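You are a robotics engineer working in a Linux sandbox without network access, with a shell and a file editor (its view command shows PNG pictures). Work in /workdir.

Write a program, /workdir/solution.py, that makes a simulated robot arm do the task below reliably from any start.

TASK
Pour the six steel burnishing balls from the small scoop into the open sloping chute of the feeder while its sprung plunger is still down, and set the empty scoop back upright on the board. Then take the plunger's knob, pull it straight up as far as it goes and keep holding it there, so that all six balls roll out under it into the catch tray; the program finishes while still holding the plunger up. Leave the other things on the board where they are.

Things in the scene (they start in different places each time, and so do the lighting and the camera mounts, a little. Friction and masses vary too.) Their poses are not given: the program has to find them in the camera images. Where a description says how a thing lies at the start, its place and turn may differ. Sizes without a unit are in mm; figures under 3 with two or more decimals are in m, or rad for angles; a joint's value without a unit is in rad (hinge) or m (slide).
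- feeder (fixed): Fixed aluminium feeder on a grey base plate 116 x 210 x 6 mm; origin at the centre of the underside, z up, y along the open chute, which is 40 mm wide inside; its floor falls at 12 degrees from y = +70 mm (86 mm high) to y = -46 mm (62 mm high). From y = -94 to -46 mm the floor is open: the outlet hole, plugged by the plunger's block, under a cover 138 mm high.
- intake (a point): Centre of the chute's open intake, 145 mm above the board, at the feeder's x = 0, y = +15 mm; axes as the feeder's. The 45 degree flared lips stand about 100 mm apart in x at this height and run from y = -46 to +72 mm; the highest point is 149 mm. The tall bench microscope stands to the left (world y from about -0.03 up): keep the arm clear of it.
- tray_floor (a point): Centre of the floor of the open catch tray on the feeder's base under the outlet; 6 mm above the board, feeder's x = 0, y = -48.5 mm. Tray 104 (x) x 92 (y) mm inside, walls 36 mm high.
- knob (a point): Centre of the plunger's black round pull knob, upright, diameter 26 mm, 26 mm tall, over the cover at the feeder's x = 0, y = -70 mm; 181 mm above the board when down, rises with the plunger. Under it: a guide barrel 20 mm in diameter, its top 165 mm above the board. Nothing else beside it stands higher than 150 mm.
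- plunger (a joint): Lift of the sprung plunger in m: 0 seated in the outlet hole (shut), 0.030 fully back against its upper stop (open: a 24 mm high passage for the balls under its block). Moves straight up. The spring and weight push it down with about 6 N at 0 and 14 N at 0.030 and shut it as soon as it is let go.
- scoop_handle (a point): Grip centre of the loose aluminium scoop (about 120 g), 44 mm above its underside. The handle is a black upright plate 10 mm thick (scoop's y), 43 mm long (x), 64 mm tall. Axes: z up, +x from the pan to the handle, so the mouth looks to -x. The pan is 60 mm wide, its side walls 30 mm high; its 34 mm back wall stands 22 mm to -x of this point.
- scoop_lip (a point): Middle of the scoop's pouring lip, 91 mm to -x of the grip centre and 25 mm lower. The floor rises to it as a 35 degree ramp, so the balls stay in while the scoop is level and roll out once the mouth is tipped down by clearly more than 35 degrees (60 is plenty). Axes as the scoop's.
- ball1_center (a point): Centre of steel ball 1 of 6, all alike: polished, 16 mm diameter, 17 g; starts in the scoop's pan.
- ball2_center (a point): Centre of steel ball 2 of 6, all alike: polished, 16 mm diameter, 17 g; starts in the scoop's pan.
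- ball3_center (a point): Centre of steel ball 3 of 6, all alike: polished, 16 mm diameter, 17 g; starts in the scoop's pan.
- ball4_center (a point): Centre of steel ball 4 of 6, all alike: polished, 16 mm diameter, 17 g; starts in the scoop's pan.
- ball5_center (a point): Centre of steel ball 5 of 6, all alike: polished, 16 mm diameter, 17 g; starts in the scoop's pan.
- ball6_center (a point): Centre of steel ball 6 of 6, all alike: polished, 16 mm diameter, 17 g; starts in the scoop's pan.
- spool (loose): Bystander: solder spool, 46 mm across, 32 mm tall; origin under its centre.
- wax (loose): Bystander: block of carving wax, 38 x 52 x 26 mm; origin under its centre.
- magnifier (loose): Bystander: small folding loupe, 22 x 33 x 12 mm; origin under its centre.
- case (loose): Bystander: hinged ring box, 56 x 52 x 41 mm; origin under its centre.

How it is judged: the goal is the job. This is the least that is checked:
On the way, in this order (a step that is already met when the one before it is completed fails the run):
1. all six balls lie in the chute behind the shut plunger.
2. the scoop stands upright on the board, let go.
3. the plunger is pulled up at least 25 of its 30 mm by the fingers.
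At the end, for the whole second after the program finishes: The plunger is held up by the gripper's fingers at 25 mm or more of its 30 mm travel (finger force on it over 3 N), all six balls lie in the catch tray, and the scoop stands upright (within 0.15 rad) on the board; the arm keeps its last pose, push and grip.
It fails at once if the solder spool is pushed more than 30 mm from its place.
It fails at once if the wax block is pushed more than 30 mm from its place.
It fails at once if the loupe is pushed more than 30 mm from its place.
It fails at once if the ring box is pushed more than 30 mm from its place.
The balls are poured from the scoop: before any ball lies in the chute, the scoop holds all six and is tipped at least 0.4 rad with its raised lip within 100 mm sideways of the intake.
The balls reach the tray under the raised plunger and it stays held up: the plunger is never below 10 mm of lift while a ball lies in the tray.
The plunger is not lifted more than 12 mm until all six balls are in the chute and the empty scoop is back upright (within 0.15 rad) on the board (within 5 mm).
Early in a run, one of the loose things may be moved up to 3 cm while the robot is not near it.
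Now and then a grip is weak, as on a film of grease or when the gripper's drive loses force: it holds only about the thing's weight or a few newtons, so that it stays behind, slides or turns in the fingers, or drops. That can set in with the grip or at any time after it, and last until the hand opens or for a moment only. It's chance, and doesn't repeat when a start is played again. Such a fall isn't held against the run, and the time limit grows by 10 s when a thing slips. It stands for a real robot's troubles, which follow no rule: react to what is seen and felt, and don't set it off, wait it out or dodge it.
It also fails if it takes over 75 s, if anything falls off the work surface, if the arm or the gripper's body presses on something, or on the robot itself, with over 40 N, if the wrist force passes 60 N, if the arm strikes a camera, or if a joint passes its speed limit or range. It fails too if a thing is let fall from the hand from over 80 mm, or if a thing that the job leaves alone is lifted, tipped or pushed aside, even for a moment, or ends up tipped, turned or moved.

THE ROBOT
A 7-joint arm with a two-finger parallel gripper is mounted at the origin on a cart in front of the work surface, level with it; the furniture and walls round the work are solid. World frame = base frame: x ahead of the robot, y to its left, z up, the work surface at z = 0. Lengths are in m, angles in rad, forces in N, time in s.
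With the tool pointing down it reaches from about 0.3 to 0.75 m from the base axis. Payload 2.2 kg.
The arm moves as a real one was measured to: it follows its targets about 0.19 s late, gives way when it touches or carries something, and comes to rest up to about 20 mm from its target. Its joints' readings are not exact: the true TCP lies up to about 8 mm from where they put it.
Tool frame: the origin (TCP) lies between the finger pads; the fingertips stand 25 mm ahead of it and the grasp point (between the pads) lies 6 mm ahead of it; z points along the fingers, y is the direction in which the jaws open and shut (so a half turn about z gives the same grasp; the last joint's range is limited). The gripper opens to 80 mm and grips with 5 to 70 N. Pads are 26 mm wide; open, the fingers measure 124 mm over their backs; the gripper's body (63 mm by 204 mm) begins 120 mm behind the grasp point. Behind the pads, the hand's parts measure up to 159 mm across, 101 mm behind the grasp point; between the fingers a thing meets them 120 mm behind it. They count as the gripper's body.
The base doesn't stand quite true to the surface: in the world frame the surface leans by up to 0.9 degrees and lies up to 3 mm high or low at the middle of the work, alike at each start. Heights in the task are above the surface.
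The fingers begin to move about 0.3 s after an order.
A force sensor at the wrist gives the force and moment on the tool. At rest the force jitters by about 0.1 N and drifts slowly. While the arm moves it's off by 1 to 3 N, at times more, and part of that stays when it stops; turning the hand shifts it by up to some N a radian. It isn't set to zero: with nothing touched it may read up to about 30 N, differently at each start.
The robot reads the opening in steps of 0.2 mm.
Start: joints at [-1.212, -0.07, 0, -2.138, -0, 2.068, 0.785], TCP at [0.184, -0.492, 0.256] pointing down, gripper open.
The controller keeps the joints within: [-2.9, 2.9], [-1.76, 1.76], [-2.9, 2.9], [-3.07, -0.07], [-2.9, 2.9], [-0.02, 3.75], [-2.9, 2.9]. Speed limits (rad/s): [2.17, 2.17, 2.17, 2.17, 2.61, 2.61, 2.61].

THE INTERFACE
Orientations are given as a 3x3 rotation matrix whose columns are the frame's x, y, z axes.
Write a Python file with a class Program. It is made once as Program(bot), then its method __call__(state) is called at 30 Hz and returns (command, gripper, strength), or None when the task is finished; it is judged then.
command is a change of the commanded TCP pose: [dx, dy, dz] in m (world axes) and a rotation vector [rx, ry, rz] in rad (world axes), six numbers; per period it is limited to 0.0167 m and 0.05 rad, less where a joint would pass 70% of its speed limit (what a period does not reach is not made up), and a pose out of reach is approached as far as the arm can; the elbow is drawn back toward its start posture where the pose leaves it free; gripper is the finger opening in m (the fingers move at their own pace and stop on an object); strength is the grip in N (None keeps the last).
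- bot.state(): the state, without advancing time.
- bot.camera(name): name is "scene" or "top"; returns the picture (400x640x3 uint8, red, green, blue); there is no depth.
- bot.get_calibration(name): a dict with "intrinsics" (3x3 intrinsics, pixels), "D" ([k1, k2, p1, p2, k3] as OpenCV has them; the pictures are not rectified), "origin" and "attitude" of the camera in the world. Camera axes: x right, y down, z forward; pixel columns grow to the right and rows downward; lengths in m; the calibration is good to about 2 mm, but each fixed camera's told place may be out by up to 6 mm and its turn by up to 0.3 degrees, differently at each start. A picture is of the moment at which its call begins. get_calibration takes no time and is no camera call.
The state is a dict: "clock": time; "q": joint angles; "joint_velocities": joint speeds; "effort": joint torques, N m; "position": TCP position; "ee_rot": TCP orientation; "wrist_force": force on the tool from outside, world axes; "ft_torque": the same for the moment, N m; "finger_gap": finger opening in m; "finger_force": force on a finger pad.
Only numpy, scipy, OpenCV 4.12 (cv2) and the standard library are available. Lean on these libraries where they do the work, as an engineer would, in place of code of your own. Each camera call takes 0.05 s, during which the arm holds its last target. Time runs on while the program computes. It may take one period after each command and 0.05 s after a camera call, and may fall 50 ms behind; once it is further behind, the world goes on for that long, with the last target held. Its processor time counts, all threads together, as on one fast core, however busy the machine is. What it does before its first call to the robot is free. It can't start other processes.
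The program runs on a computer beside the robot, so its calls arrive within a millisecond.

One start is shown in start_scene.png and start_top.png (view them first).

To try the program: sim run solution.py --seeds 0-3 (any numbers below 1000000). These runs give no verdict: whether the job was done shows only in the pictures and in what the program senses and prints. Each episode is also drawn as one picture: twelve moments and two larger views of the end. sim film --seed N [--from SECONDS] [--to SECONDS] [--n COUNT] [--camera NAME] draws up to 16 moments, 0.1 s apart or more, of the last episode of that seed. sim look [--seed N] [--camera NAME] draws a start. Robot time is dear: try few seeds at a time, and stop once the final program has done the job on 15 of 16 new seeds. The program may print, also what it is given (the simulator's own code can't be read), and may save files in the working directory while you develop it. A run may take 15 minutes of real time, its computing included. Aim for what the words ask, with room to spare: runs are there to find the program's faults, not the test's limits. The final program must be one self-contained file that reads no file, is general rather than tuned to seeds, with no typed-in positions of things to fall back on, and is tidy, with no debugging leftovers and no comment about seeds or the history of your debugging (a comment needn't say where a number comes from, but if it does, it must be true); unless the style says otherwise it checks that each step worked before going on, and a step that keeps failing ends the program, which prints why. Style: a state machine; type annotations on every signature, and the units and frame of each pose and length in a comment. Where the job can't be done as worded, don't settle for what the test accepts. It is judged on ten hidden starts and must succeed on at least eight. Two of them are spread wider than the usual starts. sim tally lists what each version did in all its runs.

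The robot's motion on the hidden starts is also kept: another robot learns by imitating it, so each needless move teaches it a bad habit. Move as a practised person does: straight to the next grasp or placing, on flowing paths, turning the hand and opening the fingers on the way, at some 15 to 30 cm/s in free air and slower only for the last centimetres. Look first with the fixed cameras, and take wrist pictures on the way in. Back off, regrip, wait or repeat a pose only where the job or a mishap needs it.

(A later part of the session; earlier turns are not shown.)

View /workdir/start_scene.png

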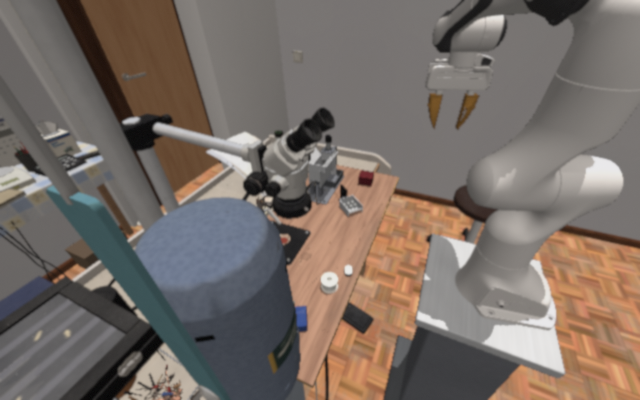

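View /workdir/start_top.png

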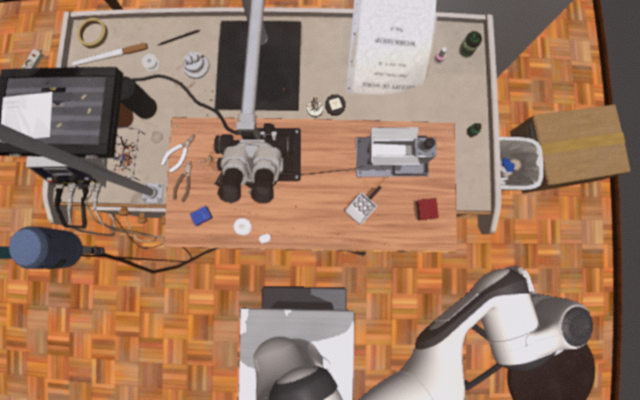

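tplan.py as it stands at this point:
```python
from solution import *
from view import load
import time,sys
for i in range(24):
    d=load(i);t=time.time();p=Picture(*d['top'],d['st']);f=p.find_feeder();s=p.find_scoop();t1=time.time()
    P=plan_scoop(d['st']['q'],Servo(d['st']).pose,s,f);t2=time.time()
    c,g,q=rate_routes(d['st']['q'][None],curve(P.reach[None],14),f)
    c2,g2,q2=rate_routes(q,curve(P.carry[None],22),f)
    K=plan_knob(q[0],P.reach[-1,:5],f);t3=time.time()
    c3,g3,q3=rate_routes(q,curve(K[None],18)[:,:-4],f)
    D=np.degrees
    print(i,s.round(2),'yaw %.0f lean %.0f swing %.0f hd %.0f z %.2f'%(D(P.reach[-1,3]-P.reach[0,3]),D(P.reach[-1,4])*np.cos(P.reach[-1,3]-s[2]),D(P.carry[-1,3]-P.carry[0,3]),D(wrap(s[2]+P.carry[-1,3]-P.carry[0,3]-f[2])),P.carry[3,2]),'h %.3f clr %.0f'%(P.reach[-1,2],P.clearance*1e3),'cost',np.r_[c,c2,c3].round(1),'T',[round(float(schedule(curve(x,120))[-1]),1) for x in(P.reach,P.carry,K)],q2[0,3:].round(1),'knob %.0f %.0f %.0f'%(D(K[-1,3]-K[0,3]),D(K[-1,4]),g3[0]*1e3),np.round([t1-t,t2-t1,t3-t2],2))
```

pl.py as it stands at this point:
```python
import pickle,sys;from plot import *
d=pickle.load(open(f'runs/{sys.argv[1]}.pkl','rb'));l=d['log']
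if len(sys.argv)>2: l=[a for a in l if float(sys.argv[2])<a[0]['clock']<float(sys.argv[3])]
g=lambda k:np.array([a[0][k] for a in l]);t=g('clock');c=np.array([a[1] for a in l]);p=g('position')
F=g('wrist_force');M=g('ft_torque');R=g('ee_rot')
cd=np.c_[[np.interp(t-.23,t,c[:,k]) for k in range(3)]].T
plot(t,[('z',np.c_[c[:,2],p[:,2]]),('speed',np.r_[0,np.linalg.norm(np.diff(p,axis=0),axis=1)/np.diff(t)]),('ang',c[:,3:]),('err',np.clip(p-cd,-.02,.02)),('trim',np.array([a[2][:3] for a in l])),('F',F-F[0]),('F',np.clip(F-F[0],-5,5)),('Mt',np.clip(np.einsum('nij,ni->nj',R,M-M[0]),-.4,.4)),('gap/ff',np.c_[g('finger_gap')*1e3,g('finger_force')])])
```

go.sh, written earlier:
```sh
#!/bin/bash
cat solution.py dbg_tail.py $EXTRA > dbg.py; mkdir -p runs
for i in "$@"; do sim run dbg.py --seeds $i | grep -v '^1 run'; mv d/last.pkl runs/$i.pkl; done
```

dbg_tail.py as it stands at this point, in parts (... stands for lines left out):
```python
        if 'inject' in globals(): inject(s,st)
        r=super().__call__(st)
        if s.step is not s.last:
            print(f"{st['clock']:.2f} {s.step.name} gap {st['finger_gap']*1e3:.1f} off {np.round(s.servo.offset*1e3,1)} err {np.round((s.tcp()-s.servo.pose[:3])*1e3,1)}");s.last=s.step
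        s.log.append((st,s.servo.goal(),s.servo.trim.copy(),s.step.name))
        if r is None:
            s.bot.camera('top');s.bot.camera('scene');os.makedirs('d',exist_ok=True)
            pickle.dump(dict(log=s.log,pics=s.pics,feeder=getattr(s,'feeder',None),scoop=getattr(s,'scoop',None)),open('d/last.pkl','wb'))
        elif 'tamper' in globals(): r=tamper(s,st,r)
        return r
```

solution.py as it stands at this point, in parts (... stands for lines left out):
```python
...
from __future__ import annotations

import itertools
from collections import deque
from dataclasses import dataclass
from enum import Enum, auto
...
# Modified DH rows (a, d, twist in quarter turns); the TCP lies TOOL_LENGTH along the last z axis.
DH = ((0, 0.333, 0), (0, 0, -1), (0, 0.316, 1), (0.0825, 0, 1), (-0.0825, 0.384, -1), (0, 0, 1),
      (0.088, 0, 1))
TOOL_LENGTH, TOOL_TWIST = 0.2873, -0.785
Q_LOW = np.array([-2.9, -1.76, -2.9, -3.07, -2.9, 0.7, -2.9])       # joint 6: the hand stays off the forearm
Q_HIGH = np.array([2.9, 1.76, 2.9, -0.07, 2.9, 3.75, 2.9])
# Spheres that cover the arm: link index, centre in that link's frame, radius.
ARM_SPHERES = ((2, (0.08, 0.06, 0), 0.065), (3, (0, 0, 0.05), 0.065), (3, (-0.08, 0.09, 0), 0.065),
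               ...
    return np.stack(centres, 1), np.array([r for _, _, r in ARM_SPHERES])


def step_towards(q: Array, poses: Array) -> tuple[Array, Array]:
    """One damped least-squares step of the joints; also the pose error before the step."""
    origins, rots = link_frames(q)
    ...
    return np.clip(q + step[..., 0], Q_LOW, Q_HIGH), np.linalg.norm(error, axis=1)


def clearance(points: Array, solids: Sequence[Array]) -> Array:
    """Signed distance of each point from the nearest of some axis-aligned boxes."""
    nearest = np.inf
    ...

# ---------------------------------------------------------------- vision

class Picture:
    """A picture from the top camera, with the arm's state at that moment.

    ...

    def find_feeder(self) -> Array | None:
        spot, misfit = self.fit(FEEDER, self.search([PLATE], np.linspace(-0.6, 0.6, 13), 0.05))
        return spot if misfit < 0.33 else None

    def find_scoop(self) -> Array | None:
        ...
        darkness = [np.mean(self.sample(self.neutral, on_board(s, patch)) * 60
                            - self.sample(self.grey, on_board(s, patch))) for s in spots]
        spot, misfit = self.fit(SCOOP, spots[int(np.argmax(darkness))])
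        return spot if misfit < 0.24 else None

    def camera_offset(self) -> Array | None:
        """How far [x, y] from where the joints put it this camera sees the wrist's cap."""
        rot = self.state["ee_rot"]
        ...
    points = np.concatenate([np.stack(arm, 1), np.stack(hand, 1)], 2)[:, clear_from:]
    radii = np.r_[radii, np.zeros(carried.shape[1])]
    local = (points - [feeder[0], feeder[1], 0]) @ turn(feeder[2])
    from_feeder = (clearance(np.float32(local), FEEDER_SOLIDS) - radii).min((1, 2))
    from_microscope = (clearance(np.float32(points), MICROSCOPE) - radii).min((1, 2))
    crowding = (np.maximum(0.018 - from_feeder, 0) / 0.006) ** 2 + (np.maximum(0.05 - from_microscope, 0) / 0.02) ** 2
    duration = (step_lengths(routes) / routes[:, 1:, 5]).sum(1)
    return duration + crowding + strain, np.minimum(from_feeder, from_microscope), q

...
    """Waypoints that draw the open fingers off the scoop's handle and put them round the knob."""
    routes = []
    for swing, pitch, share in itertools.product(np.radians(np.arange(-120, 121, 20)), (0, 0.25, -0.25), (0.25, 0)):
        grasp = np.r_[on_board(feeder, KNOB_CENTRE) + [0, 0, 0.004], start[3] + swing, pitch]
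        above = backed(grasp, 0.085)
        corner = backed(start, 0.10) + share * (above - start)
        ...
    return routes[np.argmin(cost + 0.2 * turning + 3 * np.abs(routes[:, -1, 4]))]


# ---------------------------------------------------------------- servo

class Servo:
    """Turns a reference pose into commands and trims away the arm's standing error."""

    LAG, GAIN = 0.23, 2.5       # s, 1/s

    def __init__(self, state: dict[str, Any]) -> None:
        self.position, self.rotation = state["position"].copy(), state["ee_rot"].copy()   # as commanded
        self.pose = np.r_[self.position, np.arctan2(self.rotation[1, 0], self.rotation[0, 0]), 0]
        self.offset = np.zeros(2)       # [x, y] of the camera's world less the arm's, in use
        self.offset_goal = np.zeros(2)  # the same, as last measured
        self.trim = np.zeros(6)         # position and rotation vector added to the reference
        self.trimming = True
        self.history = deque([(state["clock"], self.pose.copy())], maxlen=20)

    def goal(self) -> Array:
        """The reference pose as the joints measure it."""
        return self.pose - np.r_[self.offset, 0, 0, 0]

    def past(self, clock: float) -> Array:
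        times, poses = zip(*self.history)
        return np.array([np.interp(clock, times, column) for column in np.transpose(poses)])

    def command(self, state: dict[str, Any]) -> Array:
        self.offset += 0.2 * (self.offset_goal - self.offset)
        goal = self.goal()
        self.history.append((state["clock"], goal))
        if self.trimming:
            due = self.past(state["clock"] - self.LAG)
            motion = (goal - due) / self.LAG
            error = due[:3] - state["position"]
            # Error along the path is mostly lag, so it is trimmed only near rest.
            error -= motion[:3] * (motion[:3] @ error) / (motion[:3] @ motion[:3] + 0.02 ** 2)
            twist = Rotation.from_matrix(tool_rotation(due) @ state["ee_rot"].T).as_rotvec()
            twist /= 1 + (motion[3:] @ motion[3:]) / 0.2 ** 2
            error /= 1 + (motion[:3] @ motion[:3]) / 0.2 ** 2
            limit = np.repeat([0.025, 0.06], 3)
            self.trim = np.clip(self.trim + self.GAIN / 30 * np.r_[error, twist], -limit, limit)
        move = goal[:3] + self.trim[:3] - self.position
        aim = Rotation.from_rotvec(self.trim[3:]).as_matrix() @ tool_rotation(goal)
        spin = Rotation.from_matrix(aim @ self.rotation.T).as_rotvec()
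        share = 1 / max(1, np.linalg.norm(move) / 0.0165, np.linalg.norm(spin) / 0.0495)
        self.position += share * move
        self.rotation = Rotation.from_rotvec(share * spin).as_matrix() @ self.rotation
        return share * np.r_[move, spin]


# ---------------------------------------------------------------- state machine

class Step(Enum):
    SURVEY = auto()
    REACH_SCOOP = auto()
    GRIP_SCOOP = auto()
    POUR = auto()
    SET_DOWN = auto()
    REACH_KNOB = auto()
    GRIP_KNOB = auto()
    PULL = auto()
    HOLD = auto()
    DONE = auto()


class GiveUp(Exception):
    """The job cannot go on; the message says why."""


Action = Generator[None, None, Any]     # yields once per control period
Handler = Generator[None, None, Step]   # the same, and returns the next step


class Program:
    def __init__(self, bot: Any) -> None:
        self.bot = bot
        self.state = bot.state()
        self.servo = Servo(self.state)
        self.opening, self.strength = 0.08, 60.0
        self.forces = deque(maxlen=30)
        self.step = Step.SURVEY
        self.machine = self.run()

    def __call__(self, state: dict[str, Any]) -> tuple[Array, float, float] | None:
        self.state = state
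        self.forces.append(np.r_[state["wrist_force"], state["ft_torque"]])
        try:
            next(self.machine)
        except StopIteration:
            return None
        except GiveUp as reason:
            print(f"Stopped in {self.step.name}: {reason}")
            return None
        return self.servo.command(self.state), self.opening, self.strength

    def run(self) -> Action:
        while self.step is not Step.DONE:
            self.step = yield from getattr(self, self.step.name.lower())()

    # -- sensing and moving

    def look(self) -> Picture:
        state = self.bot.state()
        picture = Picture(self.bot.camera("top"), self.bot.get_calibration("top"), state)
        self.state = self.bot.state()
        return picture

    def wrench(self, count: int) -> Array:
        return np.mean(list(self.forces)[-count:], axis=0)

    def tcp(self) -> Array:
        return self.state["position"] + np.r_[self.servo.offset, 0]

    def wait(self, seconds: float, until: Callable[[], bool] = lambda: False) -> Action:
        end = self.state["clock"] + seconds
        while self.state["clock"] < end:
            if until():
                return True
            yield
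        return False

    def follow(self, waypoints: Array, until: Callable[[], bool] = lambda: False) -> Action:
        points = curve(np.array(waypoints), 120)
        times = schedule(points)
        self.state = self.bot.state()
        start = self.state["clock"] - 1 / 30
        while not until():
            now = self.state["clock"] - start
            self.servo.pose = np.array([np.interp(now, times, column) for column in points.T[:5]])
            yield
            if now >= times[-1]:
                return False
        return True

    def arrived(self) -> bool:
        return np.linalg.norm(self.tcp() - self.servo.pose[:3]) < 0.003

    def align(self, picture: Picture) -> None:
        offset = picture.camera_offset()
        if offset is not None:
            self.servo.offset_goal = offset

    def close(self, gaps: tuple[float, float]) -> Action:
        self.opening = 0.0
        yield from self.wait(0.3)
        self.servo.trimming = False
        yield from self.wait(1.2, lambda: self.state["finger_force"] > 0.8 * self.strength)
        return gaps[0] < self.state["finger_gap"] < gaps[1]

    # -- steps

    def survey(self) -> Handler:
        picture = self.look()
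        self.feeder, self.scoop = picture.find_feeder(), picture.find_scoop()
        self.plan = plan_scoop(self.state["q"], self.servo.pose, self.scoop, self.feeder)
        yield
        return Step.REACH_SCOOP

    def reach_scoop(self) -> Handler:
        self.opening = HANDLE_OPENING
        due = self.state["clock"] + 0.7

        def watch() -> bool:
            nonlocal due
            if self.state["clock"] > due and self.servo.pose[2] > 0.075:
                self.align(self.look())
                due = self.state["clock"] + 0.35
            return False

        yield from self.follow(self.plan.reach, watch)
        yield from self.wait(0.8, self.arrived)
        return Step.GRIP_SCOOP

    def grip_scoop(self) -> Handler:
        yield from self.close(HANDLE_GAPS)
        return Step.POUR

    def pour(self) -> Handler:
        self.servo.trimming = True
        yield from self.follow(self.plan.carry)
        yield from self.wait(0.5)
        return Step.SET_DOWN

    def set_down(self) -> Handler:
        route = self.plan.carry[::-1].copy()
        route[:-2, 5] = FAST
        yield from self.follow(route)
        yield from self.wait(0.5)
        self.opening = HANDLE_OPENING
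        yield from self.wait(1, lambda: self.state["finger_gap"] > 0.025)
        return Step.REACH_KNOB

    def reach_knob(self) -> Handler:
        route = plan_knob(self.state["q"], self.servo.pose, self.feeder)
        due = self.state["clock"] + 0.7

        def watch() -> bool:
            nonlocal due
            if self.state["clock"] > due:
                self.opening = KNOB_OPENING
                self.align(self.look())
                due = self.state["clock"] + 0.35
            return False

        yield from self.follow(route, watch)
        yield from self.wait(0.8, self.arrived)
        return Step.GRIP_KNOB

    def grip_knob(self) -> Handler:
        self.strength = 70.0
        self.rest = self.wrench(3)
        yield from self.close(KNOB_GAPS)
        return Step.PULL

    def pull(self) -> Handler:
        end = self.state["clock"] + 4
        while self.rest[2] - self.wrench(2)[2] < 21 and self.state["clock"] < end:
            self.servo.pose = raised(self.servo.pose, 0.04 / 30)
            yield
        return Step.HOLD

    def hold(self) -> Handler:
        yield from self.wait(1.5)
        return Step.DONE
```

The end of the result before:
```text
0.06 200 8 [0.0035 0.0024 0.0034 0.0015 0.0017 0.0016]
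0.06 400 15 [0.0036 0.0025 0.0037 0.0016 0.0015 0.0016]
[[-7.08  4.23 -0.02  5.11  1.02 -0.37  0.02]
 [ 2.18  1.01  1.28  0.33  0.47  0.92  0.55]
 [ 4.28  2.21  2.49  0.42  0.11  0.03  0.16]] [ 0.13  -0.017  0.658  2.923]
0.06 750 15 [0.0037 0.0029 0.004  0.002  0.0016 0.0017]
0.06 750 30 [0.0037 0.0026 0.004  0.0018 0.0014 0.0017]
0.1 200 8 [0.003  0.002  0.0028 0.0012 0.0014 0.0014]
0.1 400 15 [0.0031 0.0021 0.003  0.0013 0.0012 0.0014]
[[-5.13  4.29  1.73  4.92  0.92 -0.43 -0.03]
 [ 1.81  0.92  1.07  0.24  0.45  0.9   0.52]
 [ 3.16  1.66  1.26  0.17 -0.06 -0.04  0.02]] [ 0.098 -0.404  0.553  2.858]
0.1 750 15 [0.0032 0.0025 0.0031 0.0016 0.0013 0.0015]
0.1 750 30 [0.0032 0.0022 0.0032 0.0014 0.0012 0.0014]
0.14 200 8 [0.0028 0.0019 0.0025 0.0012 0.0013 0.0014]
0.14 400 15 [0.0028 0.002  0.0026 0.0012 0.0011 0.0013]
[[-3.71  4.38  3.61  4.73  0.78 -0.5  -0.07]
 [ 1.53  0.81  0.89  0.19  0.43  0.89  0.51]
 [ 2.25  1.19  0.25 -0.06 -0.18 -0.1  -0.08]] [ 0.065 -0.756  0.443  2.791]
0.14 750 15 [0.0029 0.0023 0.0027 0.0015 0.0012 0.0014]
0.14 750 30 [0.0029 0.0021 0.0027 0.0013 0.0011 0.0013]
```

```bash
cd /workdir; python3 - <<'E'
s=open('solution.py').read()
a=s.index('def step_towards');b=s.index('def clearance')
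s=s[:a]+'''def jacobian(origins: Array, rots: Array) -> Array:
    """(n, 6, 7): TCP velocity in m/s and turn rate times LEVER, per rad/s of each joint."""
    axes = rots[:, :7, :, 2]
    return np.concatenate([np.cross(axes, origins[:, 7:] - origins[:, :7]), LEVER * axes], 2).transpose(0, 2, 1)


def joint_motion(jac: Array, motion: Array) -> Array:
    """Damped least-squares joint motions (n, 7) for tool motions (n, 6)."""
    back = jac.transpose(0, 2, 1)
    return (back @ np.linalg.solve(jac @ back + 3e-4 * np.eye(6), motion[..., None]))[..., 0]


def step_towards(q: Array, poses: Array) -> tuple[Array, Array]:
    """Joints one step nearer to the poses; also the pose error in m before the step."""
    origins, rots = link_frames(q)
    twist = np.cross(rots[:, 7], tool_rotation(poses), axis=1).sum(2) / 2
    error = np.c_[poses[:, :3] - origins[:, 7], LEVER * twist]
    return np.clip(q + joint_motion(jacobian(origins, rots), error), Q_LOW, Q_HIGH), np.linalg.norm(error, axis=1)


'''+s[b:]
s=s.replace("TOOL_LENGTH, TOOL_TWIST = 0.2873, -0.785\n","TOOL_LENGTH, TOOL_TWIST = 0.2873, -0.785\nLEVER = 0.3     # m of position error that one rad of turning error counts for\n")
s=s.replace("on_board(feeder, KNOB_CENTRE) + [0, 0, 0.004]","on_board(feeder, KNOB_CENTRE) + [0, 0, 0.008]")
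s=s.replace("    crowding = (np.maximum(0.018 - from_feeder, 0) / 0.006) ** 2 + (np.maximum(0.05 - from_microscope, 0) / 0.02) ** 2\n",
"    crowding = (np.maximum(0.016 - from_feeder, 0) / 0.006) ** 2 + (np.maximum(0.05 - from_microscope, 0) / 0.02) ** 2\n")
s=s.replace('''    from_feeder = (clearance(np.float32(local), FEEDER_SOLIDS) - radii).min((1, 2))
''','''    from_feeder = clearance(np.float32(local), FEEDER_SOLIDS) - radii
    from_feeder[:, -routes.shape[1] // 3:, len(ARM_SPHERES) + len(HAND):] += 0.012     # the lip may dip into the intake
    from_feeder = from_feeder.min((1, 2))
''')
a=s.index('# ---------------------------------------------------------------- servo')
s=s[:a]+'''# ---------------------------------------------------------------- servo

PERIOD = 1 / 30


class Servo:
    """Turns a reference pose into commands, making up for the arm's uneven lag, friction and sag."""

    DELAYS = np.array([0.10, 0.16, 0.21, 0.27, 0.36])       # s: the arm follows the mean of these past goals
    EXTRA_LAG = np.array([0, 0.05, 0, 0.055, 0.02, 0, 0])   # s, per joint
    FRICTION = np.array([0.002, 0, 0.002, 0, 0.010, 0.015, 0.018])      # rad, per joint
    P_GAIN, I_GAIN = 0.6, 3.5                               # 1 and 1/s

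    def __init__(self, state: dict[str, Any]) -> None:
        self.position, self.rotation = state["position"].copy(), state["ee_rot"].copy()   # as commanded
        self.pose = np.r_[self.position, np.arctan2(self.rotation[1, 0], self.rotation[0, 0]), 0]
        self.velocity = np.zeros(5)     # of the pose, per s
        self.offset = np.zeros(2)       # [x, y] of the camera's world less the arm's, in use
        self.offset_goal = np.zeros(2)  # the same, as last measured
        self.integral = np.zeros(6)
        self.trim = np.zeros(6)         # position and rotation vector added to the reference
        self.stiff = True               # off in contact: the trim is frozen and the arm gives way
        self.history = deque([(state["clock"], self.pose.copy())], maxlen=20)

    def goal(self) -> Array:
        """The reference pose as the joints measure it."""
        return self.pose - np.r_[self.offset, 0, 0, 0]

    def feed_forward(self, q: Array) -> Array:
        jac = jacobian(*link_frames(q[None]))
        spin = self.velocity[3] * np.array([0, 0, 1]) + self.velocity[4] * turn(self.pose[3])[:, 1]
        rates = joint_motion(jac, np.r_[self.velocity[:3], LEVER * spin][None])[0]
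        return jac[0] @ (self.EXTRA_LAG * rates + self.FRICTION * np.tanh(rates / 0.08)) / np.repeat([1, LEVER], 3)

    def update_trim(self, state: dict[str, Any]) -> None:
        times, poses = zip(*self.history)
        due = np.array([np.interp(state["clock"] - self.DELAYS, times, column).mean() for column in np.transpose(poses)])
        twist = Rotation.from_matrix(tool_rotation(due) @ state["ee_rot"].T).as_rotvec()
        error = np.r_[due[:3] - state["position"], 0.5 * twist]
        limit = np.repeat([0.03, 0.06], 3)
        self.integral = np.clip(self.integral + self.I_GAIN * PERIOD * error, -limit, limit)
        self.trim += 0.6 * (self.integral + self.P_GAIN * error + self.feed_forward(state["q"]) - self.trim)

    def command(self, state: dict[str, Any]) -> Array:
        self.offset += 0.2 * (self.offset_goal - self.offset)
        goal = self.goal()
        if state["clock"] - self.history[-1][0] > 1.5 * PERIOD:     # the last target was held meanwhile
            self.history.append((state["clock"] - PERIOD, self.history[-1][1]))
        self.history.append((state["clock"], goal))
        if self.stiff:
            self.update_trim(state)
        move = goal[:3] + self.trim[:3] - self.position
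        aim = Rotation.from_rotvec(self.trim[3:]).as_matrix() @ tool_rotation(goal)
        spin = Rotation.from_matrix(aim @ self.rotation.T).as_rotvec()
        share = 1 / max(1, np.linalg.norm(move) / 0.0165, np.linalg.norm(spin) / 0.0495)
        self.position += share * move
        self.rotation = Rotation.from_rotvec(share * spin).as_matrix() @ self.rotation
        return share * np.r_[move, spin]


# ---------------------------------------------------------------- state machine

class Step(Enum):
    SURVEY = auto()
    REACH_SCOOP = auto()
    BACK_OFF = auto()
    GRIP_SCOOP = auto()
    POUR = auto()
    REGRIP_SCOOP = auto()
    SET_DOWN = auto()
    LEVEL_SCOOP = auto()
    RELEASE = auto()
    REACH_KNOB = auto()
    GRIP_KNOB = auto()
    PULL = auto()
    HOLD = auto()
    REGRIP_KNOB = auto()
    DONE = auto()


class GiveUp(Exception):
    """The job cannot go on; the message says why."""


Action = Generator[None, None, Any]     # yields once per control period
Handler = Generator[None, None, Step]   # the same, and returns the next step

GRIP_FORCE, LOOSE_GRIP = 70.0, 5.0      # N
BUMP_FORCE = 9.0                        # N: well above the sensor's error in motion
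HOLD_FORCE = 22.0                       # N: more than the spring gives, so the plunger is at its stop
MAX_MISHAPS = 4                         # per step


class Program:
    def __init__(self, bot: Any) -> None:
        self.bot = bot
        self.state = bot.state()
        self.servo = Servo(self.state)
        self.home = self.servo.pose.copy()
        self.opening, self.strength = 0.08, GRIP_FORCE
        self.wrenches: deque[Array] = deque(maxlen=20)      # recent wrist force (N) and moment (N m)
        self.unloaded = np.zeros(6)                         # the same just before the last grip
        self.gripped_at = np.zeros(3)                       # TCP position at the last grip
        self.feeder: Array | None = None                    # spot
        self.scoop: Array | None = None                     # spot
        self.plan: ScoopPlan | None = None
        self.knob_grasp = np.zeros(5)                       # pose
        self.poured = False
        self.next_look = 0.0
        self.mishaps: Counter[Step] = Counter()
        self.step = Step.SURVEY
        self.machine = self.run()

    def __call__(self, state: dict[str, Any]) -> tuple[Array, float, float] | None:
        self.state = state
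        self.wrenches.append(np.r_[state["wrist_force"], state["ft_torque"]])
        try:
            next(self.machine)
        except StopIteration:
            print("Done: the plunger is held at its upper stop.")
            return None
        except GiveUp as reason:
            print(f"Gave up in {self.step.name}: {reason}.")
            return None
        return self.servo.command(self.state), self.opening, self.strength

    def run(self) -> Action:
        while self.step is not Step.DONE:
            self.step = yield from getattr(self, self.step.name.lower())()

    def retry(self, reason: str, step: Step) -> Step:
        """Note a mishap and go to the step that mends it, unless this step keeps failing."""
        self.mishaps[self.step] += 1
        if self.mishaps[self.step] > MAX_MISHAPS:
            raise GiveUp(reason)
        print(f"{self.state['clock']:.1f} s, {self.step.name}: {reason}.")
        return step

    # -- sensing

    def look(self) -> Picture:
        """Take a top picture and use the wrist's cap in it to tie the camera to the arm."""
        state = self.bot.state()
        picture = Picture(self.bot.camera("top"), self.bot.get_calibration("top"), state)
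        offset = picture.camera_offset()
        if offset is not None:
            self.servo.offset_goal = offset
        self.state = self.bot.state()
        self.next_look = self.state["clock"] + 0.4
        return picture

    def look_due(self) -> bool:
        return self.state["clock"] >= self.next_look

    def wrench(self, count: int) -> Array:
        """Mean of the last few wrist readings."""
        return np.mean(list(self.wrenches)[-count:], axis=0)

    def pull_force(self) -> float:
        """Downward force on the hand since before the grip, N."""
        return self.unloaded[2] - self.wrench(2)[2]

    def bumped(self) -> bool:
        change = self.wrench(2) - np.median(self.wrenches, axis=0)
        return np.linalg.norm(change[:3]) > BUMP_FORCE

    def tcp(self) -> Array:
        return self.state["position"] + np.r_[self.servo.offset, 0]

    def rise(self) -> float:
        return self.tcp()[2] - self.gripped_at[2]

    def holding(self, gaps: tuple[float, float]) -> bool:
        return gaps[0] < self.state["finger_gap"] < gaps[1]

    def grip_is_firm(self) -> bool:
        return self.state["finger_force"] > 0.5 * GRIP_FORCE

    # -- moving

    def wait(self, seconds: float, until: Callable[[], Any] = lambda: None) -> Action:
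        """Stand for a time, or until `until` reports something, which is then returned."""
        end = self.state["clock"] + seconds
        while not (event := until()) and self.state["clock"] < end:
            yield
        return event

    def follow(self, waypoints: Sequence[Array], until: Callable[[], Any] = lambda: None) -> Action:
        """Move along waypoints, or until `until` reports something, which is then returned."""
        points = curve(np.array(waypoints), 120)
        times = schedule(points)
        self.state = self.bot.state()
        start, now = self.state["clock"] - PERIOD, 0.0
        self.servo.stiff = True
        while not (event := until()) and now < times[-1]:
            now = self.state["clock"] - start
            pose, ahead = np.array([np.interp([now, now + PERIOD], times, column) for column in points.T[:5]]).T
            self.servo.pose, self.servo.velocity = pose, (ahead - pose) / PERIOD
            yield
        self.servo.velocity = np.zeros(5)
        return event

    def move(self, pose: Array, speed: float, until: Callable[[], Any] = lambda: None) -> Action:
        return (yield from self.follow([waypoint(self.servo.pose, speed), waypoint(pose, speed)], until))

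    def halt(self) -> None:
        """Drop what the arm has not yet followed."""
        self.servo.pose = np.r_[self.tcp(), self.servo.pose[3:]]

    def settle(self) -> Action:
        """Wait until the arm is near enough to be there when the fingers close; reports a bump."""
        yield from self.wait(0.8, lambda: self.bumped() or np.linalg.norm(self.tcp() - self.servo.pose[:3]) < 0.008)
        return self.bumped()

    def close(self) -> Action:
        self.opening, self.strength = 0.0, GRIP_FORCE
        yield from self.wait(0.4)
        self.unloaded = self.wrench(6)
        self.servo.stiff = False
        yield from self.wait(0.9, self.grip_is_firm)
        yield
        self.gripped_at = self.tcp()

    def open(self, opening: float, until_gap: float) -> Action:
        self.opening, self.strength = opening, GRIP_FORCE
        if not (yield from self.wait(1.5, lambda: self.state["finger_gap"] > until_gap)):
            raise GiveUp("the fingers do not open")

    # -- the scoop

    def survey(self) -> Handler:
        """Find the feeder and the scoop, and plan the way."""
        picture = self.look()
        if self.feeder is None:
            self.feeder = picture.find_feeder()
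        scoop = picture.find_scoop()
        if self.feeder is None or scoop is None:
            yield from self.wait(0.3)
            missing = "the feeder" if self.feeder is None else "an upright scoop"
            return self.retry(f"cannot see {missing} on the board", Step.SURVEY)
        self.scoop = scoop
        return Step.REACH_KNOB if self.poured else Step.REACH_SCOOP

    def scoop_moved(self, picture: Picture) -> bool:
        """Look for the scoop again if it is in view, and note where it is if that has changed."""
        if not picture.shows_scoop_place(self.scoop):
            return False
        spot, misfit = picture.fit(SCOOP, self.scoop)
        if misfit > SCOOP_MISFIT:
            spot = picture.find_scoop()
        if spot is None or np.abs(on_board(spot, HANDLE) - on_board(self.scoop, HANDLE)).max() < 0.004:
            return False
        self.scoop = spot
        return True

    def reach_scoop(self) -> Handler:
        """Bring the open fingers round the handle, watching the scoop on the way."""
        self.plan = plan_scoop(self.state["q"], self.servo.pose, self.scoop, self.feeder)
        if self.plan.clearance < -0.015:
            raise GiveUp("there is no room for the hand at the scoop")
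        self.opening = HANDLE_OPENING
        self.next_look = self.bot.state()["clock"] + 0.6

        def watch() -> str | None:
            if self.look_due() and self.servo.pose[2] > 0.085 and self.scoop_moved(self.look()):
                return "moved"
            return "bump" if self.bumped() else None

        event = yield from self.follow(self.plan.reach, watch)
        if event == "moved":
            return self.retry("the scoop has moved", Step.REACH_SCOOP)
        if event or (yield from self.settle()):
            return self.retry("the hand bumped into something", Step.BACK_OFF)
        return Step.GRIP_SCOOP

    def back_off(self) -> Handler:
        """Draw the open hand up and aside until the camera has a clear view of the board."""
        self.halt()
        yield from self.open(HANDLE_OPENING, 0.015)
        here = self.servo.pose
        clear = backed(here, 0.06)
        high = np.r_[clear[:2], max(clear[2], self.home[2]), clear[3:]]
        yield from self.follow([waypoint(here, 0.1), waypoint(clear), waypoint(high), waypoint(self.home)])
        return Step.SURVEY

    def grip_scoop(self) -> Handler:
        yield from self.close()
        if not self.holding(HANDLE_GAPS):
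            return self.retry("the handle is not between the fingers", Step.BACK_OFF)
        if not self.grip_is_firm():
            return self.retry("the grip is weak", Step.REGRIP_SCOOP)
        return Step.POUR

    def pour(self) -> Handler:
        """Lift the scoop, weighing it as it leaves the board, swing it over the intake and tip it."""
        readings: list[Array] = []
        weighed = False

        def watch() -> str | None:
            nonlocal weighed
            if not self.holding(HANDLE_GAPS):
                return "lost"
            if not self.grip_is_firm() and self.rise() < 0.05:
                return "slip"
            if not weighed and self.rise() > 0.004:
                readings.append(self.wrenches[-1] - self.unloaded)
                weighed = self.rise() > 0.016
                if weighed and not self.carries_scoop(np.mean(readings, axis=0)):
                    return "slip"
            return None

        event = (yield from self.follow(self.plan.carry, watch)) or (yield from self.wait(0.5, watch))
        if event == "slip":
            return self.retry("the scoop slips in the fingers", Step.REGRIP_SCOOP)
        if event:
            return self.retry("the scoop has dropped", Step.BACK_OFF)
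        self.poured = True
        return Step.SET_DOWN

    def carries_scoop(self, load: Array) -> bool:
        """Whether a change of the wrist reading fits the full scoop hanging level from the fingers."""
        back, across = turn(self.scoop[2])[:, :2].T
        sensor_to_tcp = SENSOR_DEPTH * self.state["ee_rot"][:, 2] @ back
        weight, moment = -load[2], -load[3:] @ across
        print("WEIGH", round(weight, 2), round(moment, 3), round(moment + 2.2 * sensor_to_tcp, 3), round(sensor_to_tcp, 3))
        return weight > 1.0

    def regrip_scoop(self) -> Handler:
        """Lower the scoop back on to the board and let go, ready for a fresh grip."""
        yield from self.move(self.plan.carry[0, :5], 0.12)
        yield from self.open(HANDLE_OPENING, 0.02)
        return Step.GRIP_SCOOP

    def set_down(self) -> Handler:
        """Carry the empty scoop back the way it came and lower it until the board is felt."""
        route = self.plan.carry[::-1].copy()
        route[:-2, 5] = FAST
        route[-1, [2, 5]] = self.gripped_at[2] - 0.004, 0.04

        def watch() -> str | None:
            if not self.holding(HANDLE_GAPS):
                return "lost"
            needed = 1.5 + 20 * np.linalg.norm(self.servo.velocity[:3])
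            return "touch" if self.rise() < 0.07 and -self.pull_force() > needed else None

        event = (yield from self.follow(route, watch)) or (yield from self.wait(0.5, watch))
        print("TOUCH", event, round(self.rise(), 4), round(self.pull_force(), 1))
        if event == "lost":
            return self.retry("the scoop has dropped", Step.BACK_OFF)
        if self.rise() > 0.010:
            return self.retry("the scoop has shifted in the fingers and touches early", Step.LEVEL_SCOOP)
        return Step.RELEASE

    def level_scoop(self) -> Handler:
        """Stand a drooping scoop on its front edge and let it pivot level in a loose grip."""
        tips = np.linspace(0, 1.0, 9)
        edge_to_tcp = (self.plan.carry[0, :3] - on_board(self.scoop, LIP * [1, 1, 0])) @ turn(self.scoop[2])
        arc = turn(self.scoop[2], -tips) @ edge_to_tcp
        arc = arc[:np.searchsorted(arc[:, 2] - arc[0, 2], self.rise()) + 1] - arc[0]
        poses = (self.plan.carry[0, :5] + np.c_[arc, np.zeros((len(arc), 2))])[::-1]
        self.halt()
        yield from self.follow([waypoint(pose, 0.12) for pose in
                                (self.servo.pose, raised(self.servo.pose, 0.02), raised(poses[0], 0.02), poses[0])])
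        self.strength = LOOSE_GRIP
        yield from self.wait(0.3)
        yield from self.follow([waypoint(pose, 0.07) for pose in poses], lambda: -self.pull_force() > 15)
        yield from self.wait(0.3)
        return Step.RELEASE

    def release(self) -> Handler:
        """Let go of the scoop; the pause serves to look for the balls in the chute."""
        self.halt()
        self.servo.stiff = False
        self.opening, self.strength = HANDLE_OPENING, GRIP_FORCE
        yield
        picture = self.look()
        yield from self.open(HANDLE_OPENING, 0.0105)
        return Step.REACH_KNOB

    # -- the plunger

    def reach_knob(self) -> Handler:
        route = plan_knob(self.state["q"], self.servo.pose, self.feeder)
        self.knob_grasp = route[-1, :5]
        self.next_look = self.state["clock"] + 0.9

        def watch() -> bool:
            if self.tcp()[2] > 0.17:
                self.opening = KNOB_OPENING
            if self.look_due() and np.linalg.norm(self.servo.pose[:3] - self.knob_grasp[:3]) > 0.02:
                self.look()
            return self.bumped()

        if (yield from self.follow(route, watch)) or (yield from self.settle()):
            return self.retry("the hand bumped into something", Step.REGRIP_KNOB)
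        return Step.GRIP_KNOB

    def grip_knob(self) -> Handler:
        yield from self.close()
        if not self.holding(KNOB_GAPS):
            return self.retry("the knob is not between the fingers", Step.REGRIP_KNOB)
        if not self.grip_is_firm():
            return self.retry("the grip is weak", Step.REGRIP_KNOB)
        return Step.PULL

    def knob_slipped(self) -> bool:
        """Whether the hand has risen without the pull that the spring should give."""
        least = np.interp(self.rise(), (0.005, 0.008, 0.030, 0.040), (-20, 2.5, 7, 11))
        return not self.holding(KNOB_GAPS) or self.pull_force() < least

    def pull(self) -> Handler:
        """Draw the compliant arm up until the plunger's stop is felt."""
        end = self.state["clock"] + 4
        while self.pull_force() < HOLD_FORCE - 2 or self.rise() < 0.026:
            if self.knob_slipped():
                return self.retry("the knob has slipped", Step.REGRIP_KNOB)
            if self.state["clock"] > end or self.pull_force() > 32:
                return self.retry("the plunger does not reach its stop", Step.REGRIP_KNOB)
            self.servo.pose = raised(self.servo.pose, PERIOD * (0.08 if self.rise() < 0.02 else 0.035))
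            yield
        return Step.HOLD

    def hold(self) -> Handler:
        """Keep the plunger against its stop while the balls roll out."""
        end = self.state["clock"] + 1.3
        while self.state["clock"] < end:
            if self.knob_slipped():
                return self.retry("the knob has slipped", Step.REGRIP_KNOB)
            self.servo.pose = raised(self.servo.pose, PERIOD * 0.003 * (HOLD_FORCE - self.pull_force()))
            yield
        print("HOLD", round(self.rise(), 4), (self.wrench(5) - self.unloaded)[:3].round(1))
        return Step.DONE

    def regrip_knob(self) -> Handler:
        """Let go, check the hand's place in the camera and come down round the knob again."""
        self.halt()
        yield from self.open(KNOB_OPENING, 0.035)
        self.look()
        here = self.servo.pose
        route = [waypoint(here, 0.1), waypoint(self.knob_grasp, 0.05)]
        if self.step_before is not Step.PULL and self.step_before is not Step.HOLD:
            above = backed(self.knob_grasp, 0.06)
            route[1:1] = [waypoint(np.r_[here[:2], above[2], here[3:]]), waypoint(above, 0.12)]
        if (yield from self.follow(route, self.bumped)) or (yield from self.settle()):
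            return self.retry("the hand bumped into something", Step.REGRIP_KNOB)
        return Step.GRIP_KNOB
'''
s=s.replace('''            self.step = yield from getattr(self, self.step.name.lower())()''','''            self.step_before, self.step = self.step, (yield from getattr(self, self.step.name.lower())())''')
s=s.replace("        self.step = Step.SURVEY\n","        self.step = self.step_before = Step.SURVEY\n")
s=s.replace("from collections import deque","from collections import Counter, deque")
s=s.replace("return spot if misfit < 0.24 else None","return spot if misfit < SCOOP_MISFIT else None")
s=s.replace("class Picture:","SCOOP_MISFIT, FEEDER_MISFIT = 0.21, 0.33    # worst outline fits that are believed\n\n\nclass Picture:").replace("misfit < 0.33","misfit < FEEDER_MISFIT")
s=s.replace('''    def camera_offset''','''    def shows_scoop_place(self, spot: Array) -> bool:
        return bool(self.unhidden(on_board(spot, box((-95, -35, 25), (-35, 0, 35), (30,)))).all())

    def camera_offset''')
s=s.replace("LEVER = 0.3 ","SENSOR_DEPTH = 0.18     # of the force sensor behind the TCP\nLEVER = 0.3 ")
open('solution.py','w').write(s)
E
cat > dbg_tail.py <<'E'

import pickle, os, time
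_P=Program
class Program(_P):
    def __init__(s,bot):
        s.log=[];s.pics=[];s.last=None;s.after=None;s.ph='X'
        class B:
            state=staticmethod(bot.state);get_calibration=staticmethod(bot.get_calibration)
            @staticmethod
            def camera(n):
                st=bot.state();im=bot.camera(n);s.pics.append((n,im,bot.get_calibration(n),st,s.step.name));return im
        super().__init__(B)
    def save(s):
        os.makedirs('d',exist_ok=True)
        pickle.dump(dict(log=s.log,pics=s.pics,feeder=s.feeder,scoop=s.scoop,grasp=s.plan.reach[-1] if s.plan else None),open('d/last.pkl','wb'))
    def peek(s):
        # development only: after the job, let go and uncover the feeder for a picture
        s.bot.camera('scene');yield from s.wait(.1);s.halt();yield from s.open(.06,.03)
        p=s.servo.pose;yield from s.follow([waypoint(p),waypoint(raised(p,.09)),waypoint(p+[-.12,-.12,.09,0,0]),waypoint(np.r_[.36,-.47,.28,p[3],0])])
        s.bot.camera('top');s.bot.camera('scene')
    def __call__(s,st):
        if s.after:
            s.state=st
            try: next(s.after)
            except StopIteration: s.save();return None
            return s.servo.command(s.state),s.opening,s.strength
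        if 'inject' in globals(): inject(s,st)
        r=super().__call__(st)
        if s.step is not s.last:
            if s.step.name[:4] in('GRIP','DONE','REGR','BACK','LEVE','RELE'):print(f"{st['clock']:.2f} {s.step.name} gap {st['finger_gap']*1e3:.1f} off {np.round(s.servo.offset*1e3,1)} err {np.round((s.tcp()-s.servo.pose[:3])*1e3,1)}")
            if s.step.name in('POUR','PULL'):print(f"   {s.step.name} err {np.round((s.tcp()-s.servo.pose[:3])*1e3,1)} gap {st['finger_gap']*1e3:.1f}")
            s.last=s.step
        s.log.append((st,s.servo.goal(),s.servo.trim.copy(),s.step.name))
        if r is None:
            s.save()
            if s.step is Step.DONE and PEEK: s.after=s.peek();return np.zeros(6),s.opening,s.strength
        elif 'tamper' in globals(): r=tamper(s,st,r)
        return r
PEEK=True
E
OMP_NUM_THREADS=1 python3 tplan.py | cut -c1-150; ./go.sh 7; python3 pl.py 7
```

View /workdir/m.png

```text
0 [ 0.49 -0.24  5.52] yaw 26 lean 0 swing 62 hd 30 z 0.25 h 0.052 clr 15 cost [2.7 3.4 1.4] T [2.7, 3.6, 2.2] [-2.1  1.1  2.7 -1.2] knob 0 0 20 [0.12 
1 [ 0.36 -0.22  2.07] yaw 8 lean 0 swing -18 hd 90 z 0.23 h 0.052 clr 20 cost [2.5 3.  1.6] T [2.5, 3.3, 2.4] [-1.1  0.4  1.2  1.8] knob 0 0 29 [0.13 
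2 [ 0.51 -0.13  0.67] yaw -72 lean -30 swing 42 hd 90 z 0.23 h 0.052 clr 18 cost [2.9 2.9 1.5] T [2.9, 3.2, 2.4] [-1.1  0.9  1.2  1.9] knob 20 0 18 [0
3 [ 0.36 -0.25  2.72] yaw 45 lean 0 swing -94 hd 60 z 0.23 h 0.052 clr 15 cost [2.4 3.6 1.7] T [2.4, 3.8, 2.5] [-1.6  0.8  1.8  1.9] knob 0 0 30 [0.12
4 [ 0.42 -0.33  4.48] yaw -34 lean 0 swing 123 hd 30 z 0.23 h 0.052 clr 15 cost [2.4 4.  1.4] T [2.3, 4.3, 2.2] [-2.2  0.7  2.9 -1. ] knob 0 0 21 [0.1
5 [ 0.4  -0.2   4.52] yaw -31 lean 20 swing 111 hd 0 z 0.25 h 0.052 clr 18 cost [2.5 4.1 1.4] T [2.5, 4.4, 2.2] [-2.4  1.2  2.7 -0.7] knob 0 0 21 [0.1
6 [ 0.44 -0.17  4.69] yaw -22 lean 10 swing 89 hd 0 z 0.23 h 0.052 clr 18 cost [2.7 3.5 1.5] T [2.7, 3.8, 2.4] [-2.3  0.4  3.3 -0.1] knob 0 0 26 [0.12
7 [ 0.45 -0.21  0.22] yaw 82 lean 0 swing 41 hd 60 z 0.23 h 0.052 clr 15 cost [2.8 3.  1.5] T [2.7, 3.2, 2.4] [-1.7  0.8  1.9 -1.3] knob 0 0 29 [0.11 
8 [ 0.4  -0.28  4.21] yaw -49 lean 0 swing 125 hd 0 z 0.23 h 0.052 clr 17 cost [2.4 4.  1.4] T [2.4, 4.3, 2.3] [-2.4  2.   2.6 -1.5] knob 0 0 30 [0.11
9 [ 0.41 -0.15  2.78] yaw 49 lean -20 swing -93 hd 60 z 0.25 h 0.052 clr 15 cost [2.9 3.9 1.6] T [2.8, 4.1, 2.4] [-1.6  1.   1.6  1.7] knob 0 0 30 [0.
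10 [ 0.43 -0.26  0.82] yaw -63 lean -10 swing 35 hd 90 z 0.23 h 0.052 clr 20 cost [2.5 3.1 1.4] T [2.5, 3.4, 2.2] [-1.5  0.7  1.5  1.8] knob 20 0 29 [
11 [ 0.39 -0.25  4.55] yaw -30 lean 0 swing 118 hd 30 z 0.23 h 0.052 clr 15 cost [2.5 3.9 1.5] T [2.4, 4.2, 2.3] [-2.3  1.   3.  -1.2] knob 0 0 30 [0.
12 [ 0.48 -0.3   5.95] yaw 50 lean -30 swing 42 hd 30 z 0.31 h 0.052 clr 13 cost [2.5 5.2 1.3] T [2.5, 3.8, 2.2] [-2.6  2.2  1.8 -2. ] knob 0 0 25 [0.
13 [ 0.5  -0.06  0.87] yaw -61 lean -38 swing 4 hd 60 z 0.23 h 0.052 clr 15 cost [3.6 3.6 2.3] T [3.0, 3.3, 2.6] [-1.6  1.3  1.6  1.6] knob 20 0 29 [0
14 [ 0.39 -0.19  2.83] yaw 52 lean 0 swing -98 hd 60 z 0.25 h 0.052 clr 15 cost [2.6 3.9 1.7] T [2.6, 4.2, 2.5] [-1.6  0.7  1.7  1.9] knob 0 0 29 [0.1
15 [ 0.5  -0.22  1.37] yaw -32 lean 0 swing 1 hd 90 z 0.25 h 0.061 clr 8 cost [4.7 4.8 3.2] T [2.8, 3.2, 2.2] [-1.2  0.5  1.5  1.9] knob 0 0 8 [0.12 0
16 [ 0.52 -0.33  1.46] yaw -27 lean 0 swing 3 hd 90 z 0.31 h 0.052 clr 8 cost [2.6 3.6 1.2] T [2.6, 3.9, 2.1] [-1.5  0.6  1.5  1.8] knob 0 0 30 [0.12 
17 [ 0.42 -0.18  4.83] yaw -14 lean 0 swing 80 hd 0 z 0.23 h 0.052 clr 14 cost [2.9 3.5 1.6] T [2.7, 3.7, 2.4] [-2.3  2.   2.8 -1.6] knob 0 0 27 [0.13
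18 [ 0.44 -0.12  2.38] yaw 26 lean -30 swing -86 hd 60 z 0.23 h 0.052 clr 14 cost [2.9 3.5 1.7] T [2.9, 3.7, 2.5] [-1.6  1.3  1.6  1.6] knob 0 0 30 [0
19 [ 0.45 -0.08  4.76] yaw -18 lean 20 swing 47 hd -30 z 0.23 h 0.052 clr -5 cost [12.7 13.7 11.1] T [2.9, 3.4, 2.2] [-2.4 -0.9  2.9  1.9] knob 0 0 -2
20 [ 0.47 -0.18  1.53] yaw -23 lean -20 swing 3 hd 90 z 0.25 h 0.052 clr 11 cost [3.5 3.7 2.1] T [2.7, 3.2, 2.2] [-1.1  0.7  1.2  1.8] knob 0 0 11 [0.
21 [ 0.48 -0.15  3.22] yaw 74 lean 30 swing -6 hd -180 z 0.23 h 0.052 clr 18 cost [4.4 7.5 1.8] T [2.8, 3.1, 2.6] [-0.4 -0.1  1.   0.3] knob 0 0 30 [0
22 [ 0.42 -0.19  0.67] yaw -72 lean -38 swing -5 hd 30 z 0.23 h 0.052 clr 15 cost [2.7 3.2 1.6] T [2.7, 3.5, 2.4] [-2.3  1.9  1.7  1.2] knob 20 0 30 [
23 [ 0.45 -0.12  1.  ] yaw -53 lean -38 swing -30 hd 30 z 0.25 h 0.052 clr 15 cost [2.8 4.5 1.4] T [2.7, 3.5, 2.3] [-2.5  2.1  1.7  1.1] knob 20 0 30 
seed 7: ran (19.86 s, 0.23 s of it while the program computed)
  peaks (forces smoothed over 0.04 s; joint_speed as a share of its limit): {'wrist_N': 22.97, 'joint_speed': 0.58}
  printed:
    3.04 GRIP_SCOOP gap 40.0 off [-2.8 -1.4] err [0.6 0.5 6.2]
       POUR err [-0.4  0.5 -0.8] gap 7.9
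    WEIGH 3.81 0.076 0.078 0.001
    TOUCH touch 0.0002 -3.3
    10.34 RELEASE gap 7.9 off [-2.8 -1.4] err [0. 0. 0.]
    13.21 GRIP_KNOB gap 57.9 off [-3.  1.] err [ 2.1 -1.9  5.4]
       PULL err [ 2.8 -4.  -0.3] gap 22.4
    HOLD 0.0314 [  3.3  -4.  -22. ]
    Done: the plunger is held at its upper stop.
    16.34 DONE gap 22.4 off [-3.  1.] err [  2.7  -4.1 -41.1]
seed 7 drawn, picture: /workdir/pics/film_29_7.png
```

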